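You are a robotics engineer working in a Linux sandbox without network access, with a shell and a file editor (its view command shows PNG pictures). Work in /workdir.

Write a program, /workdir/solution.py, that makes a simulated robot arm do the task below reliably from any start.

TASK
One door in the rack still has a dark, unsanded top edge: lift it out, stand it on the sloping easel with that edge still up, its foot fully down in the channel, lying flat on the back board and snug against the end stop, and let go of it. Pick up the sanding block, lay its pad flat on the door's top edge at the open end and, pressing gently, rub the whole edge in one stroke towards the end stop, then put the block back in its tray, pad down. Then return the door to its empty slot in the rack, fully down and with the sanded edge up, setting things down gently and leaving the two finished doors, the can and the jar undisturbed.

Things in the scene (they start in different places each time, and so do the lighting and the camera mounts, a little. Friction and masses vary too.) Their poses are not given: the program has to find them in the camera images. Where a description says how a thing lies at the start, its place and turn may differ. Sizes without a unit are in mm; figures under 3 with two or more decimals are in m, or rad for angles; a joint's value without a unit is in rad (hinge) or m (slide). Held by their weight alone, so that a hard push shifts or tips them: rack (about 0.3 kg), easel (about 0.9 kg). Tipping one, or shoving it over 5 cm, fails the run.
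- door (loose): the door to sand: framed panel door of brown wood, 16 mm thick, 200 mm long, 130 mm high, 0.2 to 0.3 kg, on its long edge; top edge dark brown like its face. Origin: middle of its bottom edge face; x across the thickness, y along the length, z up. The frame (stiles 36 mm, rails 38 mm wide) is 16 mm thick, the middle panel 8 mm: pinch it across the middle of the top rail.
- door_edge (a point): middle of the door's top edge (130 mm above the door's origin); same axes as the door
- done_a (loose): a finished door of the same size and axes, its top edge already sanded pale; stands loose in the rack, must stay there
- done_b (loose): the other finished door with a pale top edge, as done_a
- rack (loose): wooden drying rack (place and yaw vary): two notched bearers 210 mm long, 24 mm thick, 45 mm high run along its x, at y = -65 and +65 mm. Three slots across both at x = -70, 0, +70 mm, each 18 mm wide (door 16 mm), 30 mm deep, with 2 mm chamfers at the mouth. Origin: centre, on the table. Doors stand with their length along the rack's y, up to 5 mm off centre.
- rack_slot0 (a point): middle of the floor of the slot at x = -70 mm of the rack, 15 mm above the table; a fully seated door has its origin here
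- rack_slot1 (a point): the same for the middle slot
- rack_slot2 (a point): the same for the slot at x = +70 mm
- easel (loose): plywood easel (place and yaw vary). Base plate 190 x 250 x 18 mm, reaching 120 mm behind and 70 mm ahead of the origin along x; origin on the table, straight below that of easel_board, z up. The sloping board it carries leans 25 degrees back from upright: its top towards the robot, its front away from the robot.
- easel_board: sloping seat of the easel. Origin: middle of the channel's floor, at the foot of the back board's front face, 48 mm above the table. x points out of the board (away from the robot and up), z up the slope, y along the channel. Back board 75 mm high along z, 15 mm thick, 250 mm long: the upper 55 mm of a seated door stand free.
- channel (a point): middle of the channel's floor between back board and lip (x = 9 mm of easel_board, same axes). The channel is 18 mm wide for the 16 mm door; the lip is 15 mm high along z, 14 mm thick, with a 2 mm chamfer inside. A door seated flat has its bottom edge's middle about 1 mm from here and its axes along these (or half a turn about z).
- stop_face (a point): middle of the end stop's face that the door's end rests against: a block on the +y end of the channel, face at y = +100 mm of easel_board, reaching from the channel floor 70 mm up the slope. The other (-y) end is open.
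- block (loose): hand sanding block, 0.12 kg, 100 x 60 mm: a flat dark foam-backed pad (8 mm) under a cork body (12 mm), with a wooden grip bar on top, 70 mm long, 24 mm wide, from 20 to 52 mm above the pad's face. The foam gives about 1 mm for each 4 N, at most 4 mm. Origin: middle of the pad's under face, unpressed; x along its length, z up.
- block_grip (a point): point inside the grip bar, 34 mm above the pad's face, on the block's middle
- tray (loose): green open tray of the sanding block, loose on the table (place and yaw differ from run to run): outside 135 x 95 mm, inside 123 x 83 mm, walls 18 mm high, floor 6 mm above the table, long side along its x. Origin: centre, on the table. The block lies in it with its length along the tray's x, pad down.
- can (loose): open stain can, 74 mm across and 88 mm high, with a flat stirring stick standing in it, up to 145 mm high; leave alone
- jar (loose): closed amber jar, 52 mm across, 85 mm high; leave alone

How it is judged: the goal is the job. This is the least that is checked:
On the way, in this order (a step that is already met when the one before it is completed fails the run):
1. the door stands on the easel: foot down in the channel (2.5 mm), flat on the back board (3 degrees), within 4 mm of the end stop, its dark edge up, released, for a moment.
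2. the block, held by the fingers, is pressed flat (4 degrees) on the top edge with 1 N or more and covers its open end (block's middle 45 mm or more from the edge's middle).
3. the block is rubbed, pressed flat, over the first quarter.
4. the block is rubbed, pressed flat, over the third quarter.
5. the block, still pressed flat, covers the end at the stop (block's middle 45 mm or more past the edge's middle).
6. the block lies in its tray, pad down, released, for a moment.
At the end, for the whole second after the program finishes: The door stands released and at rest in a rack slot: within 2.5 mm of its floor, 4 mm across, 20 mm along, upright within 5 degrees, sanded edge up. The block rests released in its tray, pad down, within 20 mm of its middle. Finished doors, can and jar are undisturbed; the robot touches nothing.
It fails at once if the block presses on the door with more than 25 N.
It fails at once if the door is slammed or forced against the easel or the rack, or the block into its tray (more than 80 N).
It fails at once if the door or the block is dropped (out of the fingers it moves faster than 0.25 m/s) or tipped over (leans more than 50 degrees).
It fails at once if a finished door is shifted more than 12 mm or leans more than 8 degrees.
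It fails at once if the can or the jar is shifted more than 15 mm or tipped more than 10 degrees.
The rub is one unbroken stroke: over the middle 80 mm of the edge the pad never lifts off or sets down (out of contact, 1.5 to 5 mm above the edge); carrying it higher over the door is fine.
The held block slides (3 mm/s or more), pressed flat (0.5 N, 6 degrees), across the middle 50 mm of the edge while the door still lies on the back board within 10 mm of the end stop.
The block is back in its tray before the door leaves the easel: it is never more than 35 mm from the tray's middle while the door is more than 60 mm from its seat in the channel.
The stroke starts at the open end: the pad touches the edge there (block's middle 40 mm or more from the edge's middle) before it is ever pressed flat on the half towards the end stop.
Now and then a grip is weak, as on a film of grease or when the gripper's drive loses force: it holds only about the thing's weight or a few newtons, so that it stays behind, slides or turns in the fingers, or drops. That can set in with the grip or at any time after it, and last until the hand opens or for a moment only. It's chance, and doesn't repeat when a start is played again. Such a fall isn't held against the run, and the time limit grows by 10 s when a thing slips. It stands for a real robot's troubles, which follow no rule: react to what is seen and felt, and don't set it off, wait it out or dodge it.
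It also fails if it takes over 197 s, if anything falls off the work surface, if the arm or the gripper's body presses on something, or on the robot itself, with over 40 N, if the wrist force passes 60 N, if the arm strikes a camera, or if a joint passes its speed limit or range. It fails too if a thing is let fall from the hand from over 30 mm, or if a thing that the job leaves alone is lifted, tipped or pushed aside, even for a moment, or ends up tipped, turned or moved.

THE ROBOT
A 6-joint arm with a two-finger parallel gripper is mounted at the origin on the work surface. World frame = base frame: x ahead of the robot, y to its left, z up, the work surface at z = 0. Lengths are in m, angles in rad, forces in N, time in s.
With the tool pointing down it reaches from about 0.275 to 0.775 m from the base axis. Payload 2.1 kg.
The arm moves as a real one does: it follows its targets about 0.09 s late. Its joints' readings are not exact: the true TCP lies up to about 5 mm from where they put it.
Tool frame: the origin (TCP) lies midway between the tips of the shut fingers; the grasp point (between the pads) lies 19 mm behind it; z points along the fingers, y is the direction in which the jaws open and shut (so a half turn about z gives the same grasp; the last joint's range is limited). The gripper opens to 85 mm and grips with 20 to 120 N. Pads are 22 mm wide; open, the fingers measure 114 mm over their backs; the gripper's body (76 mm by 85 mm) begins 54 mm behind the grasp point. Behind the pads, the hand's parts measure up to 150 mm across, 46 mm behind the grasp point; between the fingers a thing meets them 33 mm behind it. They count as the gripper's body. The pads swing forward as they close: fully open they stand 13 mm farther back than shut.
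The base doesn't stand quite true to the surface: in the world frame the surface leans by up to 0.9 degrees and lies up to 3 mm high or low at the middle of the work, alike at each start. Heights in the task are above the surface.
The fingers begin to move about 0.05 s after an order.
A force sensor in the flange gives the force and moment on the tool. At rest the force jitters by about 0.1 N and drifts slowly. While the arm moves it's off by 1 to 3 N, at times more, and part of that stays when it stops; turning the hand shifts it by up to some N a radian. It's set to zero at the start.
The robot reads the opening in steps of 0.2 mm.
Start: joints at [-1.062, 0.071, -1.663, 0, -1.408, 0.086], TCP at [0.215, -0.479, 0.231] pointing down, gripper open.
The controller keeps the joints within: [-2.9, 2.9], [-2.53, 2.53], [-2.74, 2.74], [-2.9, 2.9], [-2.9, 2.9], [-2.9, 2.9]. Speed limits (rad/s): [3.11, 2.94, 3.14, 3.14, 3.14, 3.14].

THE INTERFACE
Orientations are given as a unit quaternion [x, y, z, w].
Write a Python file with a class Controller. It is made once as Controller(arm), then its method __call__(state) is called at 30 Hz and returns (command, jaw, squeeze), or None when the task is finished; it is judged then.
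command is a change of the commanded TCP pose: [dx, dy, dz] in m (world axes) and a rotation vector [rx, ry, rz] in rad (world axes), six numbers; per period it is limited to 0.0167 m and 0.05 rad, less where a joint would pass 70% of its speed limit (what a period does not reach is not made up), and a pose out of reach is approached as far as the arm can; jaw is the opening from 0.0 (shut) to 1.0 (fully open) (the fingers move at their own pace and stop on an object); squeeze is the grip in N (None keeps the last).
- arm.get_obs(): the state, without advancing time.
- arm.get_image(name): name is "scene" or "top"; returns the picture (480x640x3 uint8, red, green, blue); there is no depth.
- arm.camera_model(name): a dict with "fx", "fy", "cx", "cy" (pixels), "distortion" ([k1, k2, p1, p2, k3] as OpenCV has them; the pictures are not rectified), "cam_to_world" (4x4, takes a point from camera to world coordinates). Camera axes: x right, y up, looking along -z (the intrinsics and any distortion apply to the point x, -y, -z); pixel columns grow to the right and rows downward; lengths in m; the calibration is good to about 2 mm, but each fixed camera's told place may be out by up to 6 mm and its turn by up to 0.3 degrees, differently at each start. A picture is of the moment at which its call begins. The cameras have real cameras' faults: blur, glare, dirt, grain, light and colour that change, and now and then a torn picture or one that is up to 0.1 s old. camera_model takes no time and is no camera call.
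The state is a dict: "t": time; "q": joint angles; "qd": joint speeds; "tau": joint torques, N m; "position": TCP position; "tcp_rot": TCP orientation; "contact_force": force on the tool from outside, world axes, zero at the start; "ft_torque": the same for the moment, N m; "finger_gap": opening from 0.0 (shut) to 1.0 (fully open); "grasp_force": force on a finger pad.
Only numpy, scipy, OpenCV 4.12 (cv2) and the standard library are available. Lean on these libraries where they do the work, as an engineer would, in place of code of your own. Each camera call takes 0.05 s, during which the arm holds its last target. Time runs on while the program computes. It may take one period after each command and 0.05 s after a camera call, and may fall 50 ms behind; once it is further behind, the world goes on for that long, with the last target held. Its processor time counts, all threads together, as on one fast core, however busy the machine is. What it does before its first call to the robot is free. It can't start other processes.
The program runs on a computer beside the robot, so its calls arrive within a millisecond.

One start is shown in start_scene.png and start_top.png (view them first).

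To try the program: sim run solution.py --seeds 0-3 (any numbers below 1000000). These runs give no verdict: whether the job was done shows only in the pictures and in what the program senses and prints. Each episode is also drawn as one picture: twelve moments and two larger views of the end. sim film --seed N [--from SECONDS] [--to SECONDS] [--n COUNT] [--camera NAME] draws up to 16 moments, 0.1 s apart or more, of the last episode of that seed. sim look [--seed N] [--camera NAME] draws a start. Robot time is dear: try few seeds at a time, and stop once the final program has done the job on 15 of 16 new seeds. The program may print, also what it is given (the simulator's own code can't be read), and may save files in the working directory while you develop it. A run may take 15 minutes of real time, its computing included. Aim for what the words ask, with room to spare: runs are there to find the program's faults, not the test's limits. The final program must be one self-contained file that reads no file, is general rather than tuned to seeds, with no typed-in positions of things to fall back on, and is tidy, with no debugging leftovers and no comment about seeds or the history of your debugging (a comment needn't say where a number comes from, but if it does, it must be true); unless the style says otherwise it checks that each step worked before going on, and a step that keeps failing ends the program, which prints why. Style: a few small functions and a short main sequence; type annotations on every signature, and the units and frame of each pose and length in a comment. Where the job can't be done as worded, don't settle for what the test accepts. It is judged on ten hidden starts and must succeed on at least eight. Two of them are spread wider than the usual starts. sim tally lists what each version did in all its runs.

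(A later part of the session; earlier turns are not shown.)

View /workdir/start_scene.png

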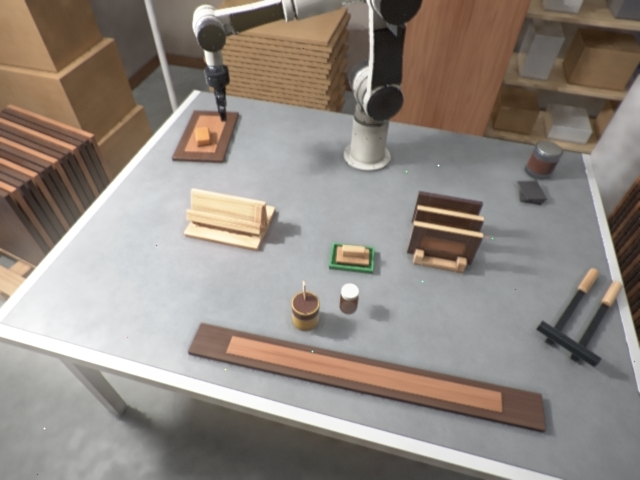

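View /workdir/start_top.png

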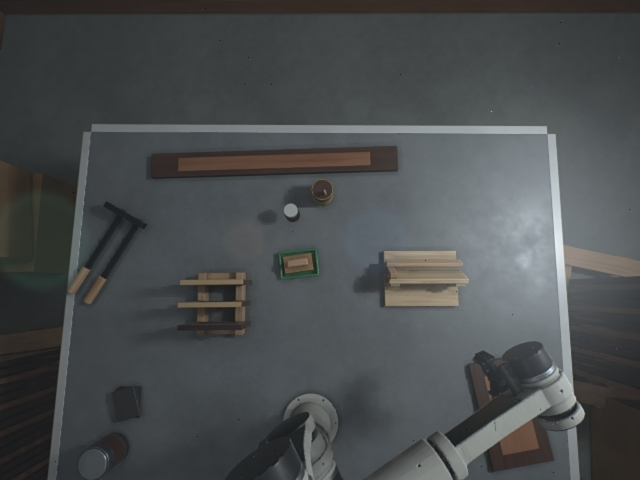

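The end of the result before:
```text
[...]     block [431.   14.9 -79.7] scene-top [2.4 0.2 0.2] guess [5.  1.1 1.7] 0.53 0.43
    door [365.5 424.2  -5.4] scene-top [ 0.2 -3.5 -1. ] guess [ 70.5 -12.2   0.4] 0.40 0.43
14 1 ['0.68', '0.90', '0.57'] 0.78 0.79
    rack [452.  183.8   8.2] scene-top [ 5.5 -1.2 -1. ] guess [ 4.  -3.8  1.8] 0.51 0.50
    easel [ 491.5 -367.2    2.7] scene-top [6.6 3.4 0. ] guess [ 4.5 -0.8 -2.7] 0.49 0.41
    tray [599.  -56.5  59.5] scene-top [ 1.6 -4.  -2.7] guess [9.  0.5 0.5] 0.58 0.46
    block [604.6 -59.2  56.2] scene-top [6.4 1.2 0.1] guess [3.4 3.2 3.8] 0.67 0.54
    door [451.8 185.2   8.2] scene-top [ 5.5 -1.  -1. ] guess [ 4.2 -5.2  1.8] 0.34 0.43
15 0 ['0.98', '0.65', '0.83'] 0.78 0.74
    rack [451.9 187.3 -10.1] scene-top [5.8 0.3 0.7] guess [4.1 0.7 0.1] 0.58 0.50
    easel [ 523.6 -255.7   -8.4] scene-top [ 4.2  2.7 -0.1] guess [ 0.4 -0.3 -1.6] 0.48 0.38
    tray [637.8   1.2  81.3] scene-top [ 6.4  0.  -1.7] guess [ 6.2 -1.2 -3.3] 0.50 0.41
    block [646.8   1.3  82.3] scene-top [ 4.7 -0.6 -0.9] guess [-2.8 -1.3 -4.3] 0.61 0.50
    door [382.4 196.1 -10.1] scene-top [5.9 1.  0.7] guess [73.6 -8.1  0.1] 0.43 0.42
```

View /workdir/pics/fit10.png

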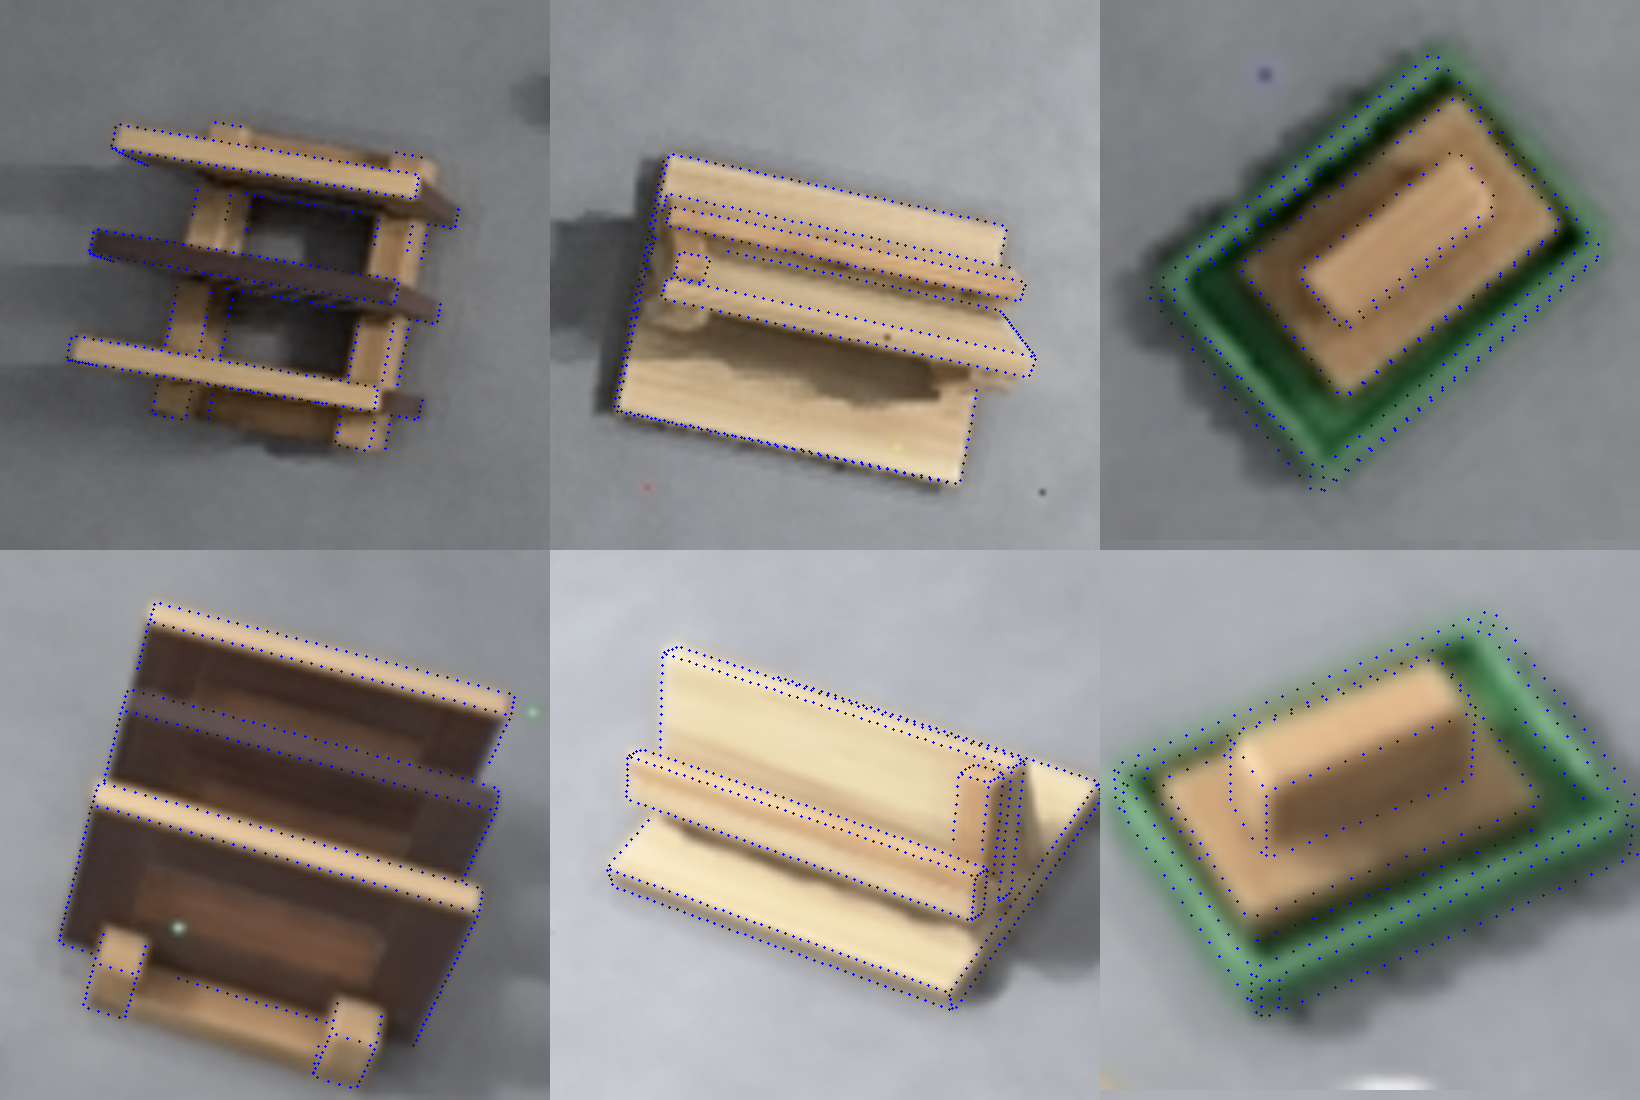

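```bash
cd /workdir; cat > dev/probe.py <<'E'
import numpy as np, pickle
from scipy.spatial.transform import Rotation as R
class Controller:
    def __init__(s, arm): s.arm=arm; s.g=s.run(); s.log=[]; s.jaw=1.; s.p=None; s.tag=''
    def __call__(s, st):
        s.st=st
        if s.p is None: s.p=st['position'].copy(); s.r=R.from_quat(st['tcp_rot'])
        try: p,r=next(s.g)
        except StopIteration:
            pickle.dump(s.log,open('/workdir/data/probe.pkl','wb')); return None
        c=np.r_[p-s.p,(r*s.r.inv()).as_rotvec()]; s.p,s.r=p,r
        s.log.append(dict(st,cp=p,cr=r.as_quat(),jaw=s.jaw,tag=s.tag))
        return c,s.jaw,40
    def wait(s,n):
        for i in range(n): yield s.p,s.r
    def go(s,p,r=None,v=.25):
        p=np.array(p,float); p0,r0=s.p,s.r; r=r or r0; w=(r*r0.inv()).as_rotvec()
        n=int(max(np.linalg.norm(p-p0)/v,np.linalg.norm(w)/.7,.2)*1.57*30)
        for i in range(1,n+1):
            a=.5-.5*np.cos(np.pi*i/n); yield p0+a*(p-p0),R.from_rotvec(a*w)*r0
        yield from s.wait(10)
    def run(s):
        down=lambda y:R.from_euler('z',y,degrees=True)*R.from_euler('x',180,degrees=True)
        s.tag='jaw'; s.jaw=.5; yield from s.wait(20)
        for i in range(40): s.jaw-=.005; yield from s.wait(1)
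        s.jaw=0; yield from s.wait(20)
        for k,xy in enumerate([(.42,-.52),(.34,0.),(.66,.1),(.68,.42)]):
            s.tag='go%d'%k
            yield from s.go([*xy,.23],down(-90 if k<2 else -60)); yield from s.go([*xy,.014])
            s.tag='touch%d'%k; f0=s.st['contact_force']
            while (s.st['contact_force']-f0)[2]<6 and s.p[2]>-.02: yield s.p-[0,0,.008/30],s.r
            yield from s.wait(12)
            s.tag='up%d'%k; yield from s.go([*xy,.23])
        s.tag='tilt'; yield from s.go([.5,-.3,.25],R.from_euler('y',-25,degrees=True)*down(-90))
        for v in (.01,.02,.04):
            s.tag='slide%g'%v
            for i in range(int(.06/v*30)): yield s.p+[0,v/30,0],s.r
            yield from s.wait(15)
E
sim run dev/probe.py --seeds 0
cat > dev/plot.py <<'E'
import cv2,numpy as np
def plot(t,panels,fn,tags=None,W=1800,H=230):
    ims=[]
    for name,Y in panels:
        Y=np.asarray(Y,float).reshape(len(t),-1); im=np.full((H,W,3),255,np.uint8); lo,hi=Y.min(),Y.max()+1e-9
        X=((t-t[0])/(t[-1]-t[0])*(W-70)+60)
        for v in np.linspace(lo,hi,7):
            y=int(H-10-(v-lo)/(hi-lo)*(H-30)); cv2.line(im,(60,y),(W,y),(230,)*3); cv2.putText(im,'%.3g'%v,(0,y+4),0,.4,(0,0,0))
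        if tags is not None:
            c=0
            for i in range(len(t)):
                if i==0 or tags[i]!=tags[i-1]:
                    c+=1; cv2.line(im,(int(X[i]),0),(int(X[i]),H),(200,)*3)
                    if not ims: cv2.putText(im,'%s %.1f'%(tags[i],t[i]),(int(X[i]),25+c%5*12),0,.38,(0,0,0))
        for j in range(Y.shape[1]):
            cv2.polylines(im,[np.c_[X,H-10-(Y[:,j]-lo)/(hi-lo)*(H-30)].astype(np.int32)],False,[(0,0,255),(0,150,0),(255,0,0),(0,150,200),(200,0,200),(0,0,0)][j],1,cv2.LINE_AA)
        cv2.putText(im,name,(62,12),0,.45,(0,0,0)); ims.append(im)
    cv2.imwrite(fn,np.vstack(ims))
E
cat > dev/pp.py <<'E'
import pickle,sys; sys.path.insert(0,'dev')
from plot import *
np.set_printoptions(precision=3,suppress=True,linewidth=200)
L=pickle.load(open('data/probe.pkl','rb')); g=lambda k:np.array([l[k] for l in L]); tg=g('tag')
plot(g('t'),[('F',g('contact_force').clip(-8,12)),('M',g('ft_torque')),('err',((g('cp')-g('position'))*1e3).clip(-2,2)),('q',g('q')),('gap',np.c_[g('finger_gap'),g('jaw')])],'pics/p.png',tg)
for k in range(4):
    i=np.where(tg=='touch%d'%k)[0]
    print(k); print(np.c_[g('cp')[i,2]*1e3,g('position')[i,2]*1e3,g('contact_force')[i]][np.r_[0,len(i)-20:len(i)-4,-1]])
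print(g('finger_gap')[:70]*85)
E
python3 dev/pp.py
```

View /workdir/pics/p.png

```text
seed 0: stopped at 22.49 s: the arm or the gripper's body pressed on something with over 40 N (gripper body on jar_c2) (22.49 s)
  peaks (forces smoothed over 0.04 s; joint_speed as a share of its limit): {'wrist_N': 55.01, 'joint_speed': 0.25}
seed 0 drawn, picture: /workdir/pics/film_17_0.png
1 run
Traceback (most recent call last):
  File "/workdir/dev/pp.py", line 4, in <module>
    L=pickle.load(open('data/probe.pkl','rb')); g=lambda k:np.array([l[k] for l in L]); tg=g('tag')
                  ~~~~^^^^^^^^^^^^^^^^^^^^^^^
FileNotFoundError: [Errno 2] No such file or directory: 'data/probe.pkl'
```

```text
The path /workdir/pics/p.png does not exist. Please provide a valid path.
```

```bash
cd /workdir; sed -i 's/\[(.42,-.52),(.34,0.),(.66,.1),(.68,.42)\]/[(.42,-.52),(.34,-0.05),(.3,.52),(.66,.36+.1)]/; s/^        return c,s.jaw,40/        if len(s.log)%150==0: pickle.dump(s.log,open("\/workdir\/data\/probe.pkl","wb"))\n        return c,s.jaw,40/; s/down(-90 if k<2 else -60)/down(-90 if k<2 else -45)/; s/s.tag=.tilt.; /s.tag="tilt"; yield from s.go([.5,0,.25]); /' dev/probe.py; sim run dev/probe.py --seeds 0; python3 dev/pp.py
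```

View /workdir/pics/p.png

```text
seed 0: ran (55.43 s)
  peaks (forces smoothed over 0.04 s; joint_speed as a share of its limit): {'wrist_N': 28.74, 'joint_speed': 0.28}
seed 0 drawn, picture: /workdir/pics/film_18_0.png
1 run
0
[[13.733 14.334  1.708 -0.893 -0.131]
 [ 4.133  5.464  1.181  0.125  0.363]
 [ 3.867  5.197  1.326  0.384 -0.239]
 [ 3.6    4.947  1.582  0.339 -0.252]
 [ 3.333  4.686  1.21   0.236 -0.365]
 [ 3.067  4.396  1.704 -0.4   -0.454]
 [ 2.8    4.132  1.449 -0.449 -0.65 ]
 [ 2.533  3.864  1.49  -0.275 -0.438]
 [ 2.267  3.61   1.672 -0.687 -0.102]
 [ 2.267  3.486  1.162  1.234  9.72 ]
 [ 2.267  3.47   1.205  1.197 11.494]
 [ 2.267  3.479  1.036  1.578 11.426]
 [ 2.267  3.476  0.86   2.046 11.41 ]
 [ 2.267  3.486  0.838  2.066 11.733]
 [ 2.267  3.487  0.7    2.101 11.699]
 [ 2.267  3.465  0.796  2.126 11.803]
 [ 2.267  3.485  0.81   2.318 11.248]
 [ 2.267  3.469  0.958  2.416 11.597]]
1
[[13.733 14.437  1.63  -0.896  0.198]
 [ 0.667  1.999  1.444 -0.157 -0.283]
 [ 0.4    1.729  1.528 -0.464 -0.457]
 [ 0.133  1.462  1.446 -0.046  0.002]
 [-0.133  1.189  1.392 -0.631  0.325]
 [-0.4    0.922  1.443 -0.582 -0.203]
 [-0.667  0.66   0.83  -0.348  0.409]
 [-0.933  0.4    0.795 -0.665  0.344]
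 [-1.2    0.137  0.549 -0.647  0.17 ]
 [-1.2    0.003 -1.349  1.913 21.302]
 [-1.2   -0.005 -3.644  2.601 25.291]
 [-1.2   -0.014 -4.753  2.666 26.45 ]
 [-1.2   -0.011 -5.291  2.668 28.249]
 [-1.2   -0.012 -4.926  2.856 27.764]
 [-1.2   -0.003 -5.093  2.504 27.901]
 [-1.2   -0.011 -5.19   2.402 27.73 ]
 [-1.2   -0.003 -5.095  2.632 27.683]
 [-1.2    0.001 -5.01   2.625 27.937]]
2
[[13.733 14.419 -1.872  0.391 -0.87 ]
 [-0.133  1.198 -2.221  0.373  0.351]
 [-0.4    0.925 -1.922 -0.136  0.706]
 [-0.667  0.656 -2.175 -0.101  0.956]
 [-0.933  0.404 -1.909  0.206  0.942]
 [-1.2    0.134 -1.806  0.243  1.211]
 [-1.467 -0.137 -1.934  0.144  1.288]
 [-1.733 -0.403 -1.898  0.052  1.189]
 [-2.    -0.676 -1.956 -0.039  0.32 ]
 [-2.    -0.808 -4.153 -1.175 11.661]
 [-2.    -0.826 -4.578 -1.657 14.691]
 [-2.    -0.817 -4.138 -1.875 14.278]
 [-2.    -0.82  -4.282 -2.218 14.47 ]
 [-2.    -0.826 -4.196 -2.069 14.132]
 [-2.    -0.817 -4.229 -2.22  14.49 ]
 [-2.    -0.834 -4.388 -2.452 14.453]
 [-2.    -0.826 -4.441 -2.192 14.564]
 [-2.    -0.819 -4.265 -2.374 14.612]]
3
[[13.733 14.547 -2.332  0.655 -0.009]
 [ 2.533  3.859 -1.75  -0.325  0.254]
 [ 2.267  3.593 -2.428 -0.008  0.129]
 [ 2.     3.337 -2.29   0.069 -0.355]
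 [ 1.733  3.056 -2.023  0.131  0.044]
 [ 1.467  2.806 -2.254 -0.043  0.061]
 [ 1.2    2.526 -2.189  0.119 -0.069]
 [ 0.933  2.257 -1.914  0.297 -0.157]
 [ 0.667  1.989 -2.125  0.236  2.112]
 [ 0.667  1.966 -3.323 -0.112  9.492]
 [ 0.667  1.968 -3.694 -0.654  7.571]
 [ 0.667  1.948 -3.946 -0.631  7.743]
 [ 0.667  1.975 -4.047 -1.058  8.796]
 [ 0.667  1.984 -4.024 -0.978  8.148]
 [ 0.667  1.976 -4.337 -0.812  8.388]
 [ 0.667  1.963 -4.211 -1.075  8.206]
 [ 0.667  1.985 -4.373 -1.055  8.643]
 [ 0.667  1.963 -4.421 -1.047  8.46 ]]
[85.044 85.044 83.575 79.494 75.087 70.516 65.946 61.212 56.315 51.418 46.358 42.93  42.604 42.44  42.44  42.44  42.44  42.44  42.44  42.44  42.44  42.44  42.277 41.787 41.298 40.971 40.481 40.155
 39.665 39.176 38.849 38.359 38.033 37.543 37.054 36.727 36.237 35.911 35.421 34.932 34.605 34.115 33.789 33.299 32.81  32.483 31.993 31.667 31.177 30.688 30.361 29.871 29.545 29.055 28.566 28.239
 27.749 27.423 26.933 26.444 26.117 25.627 24.158 19.588 14.691  9.794  4.734  0.653  0.     0.   ]
```

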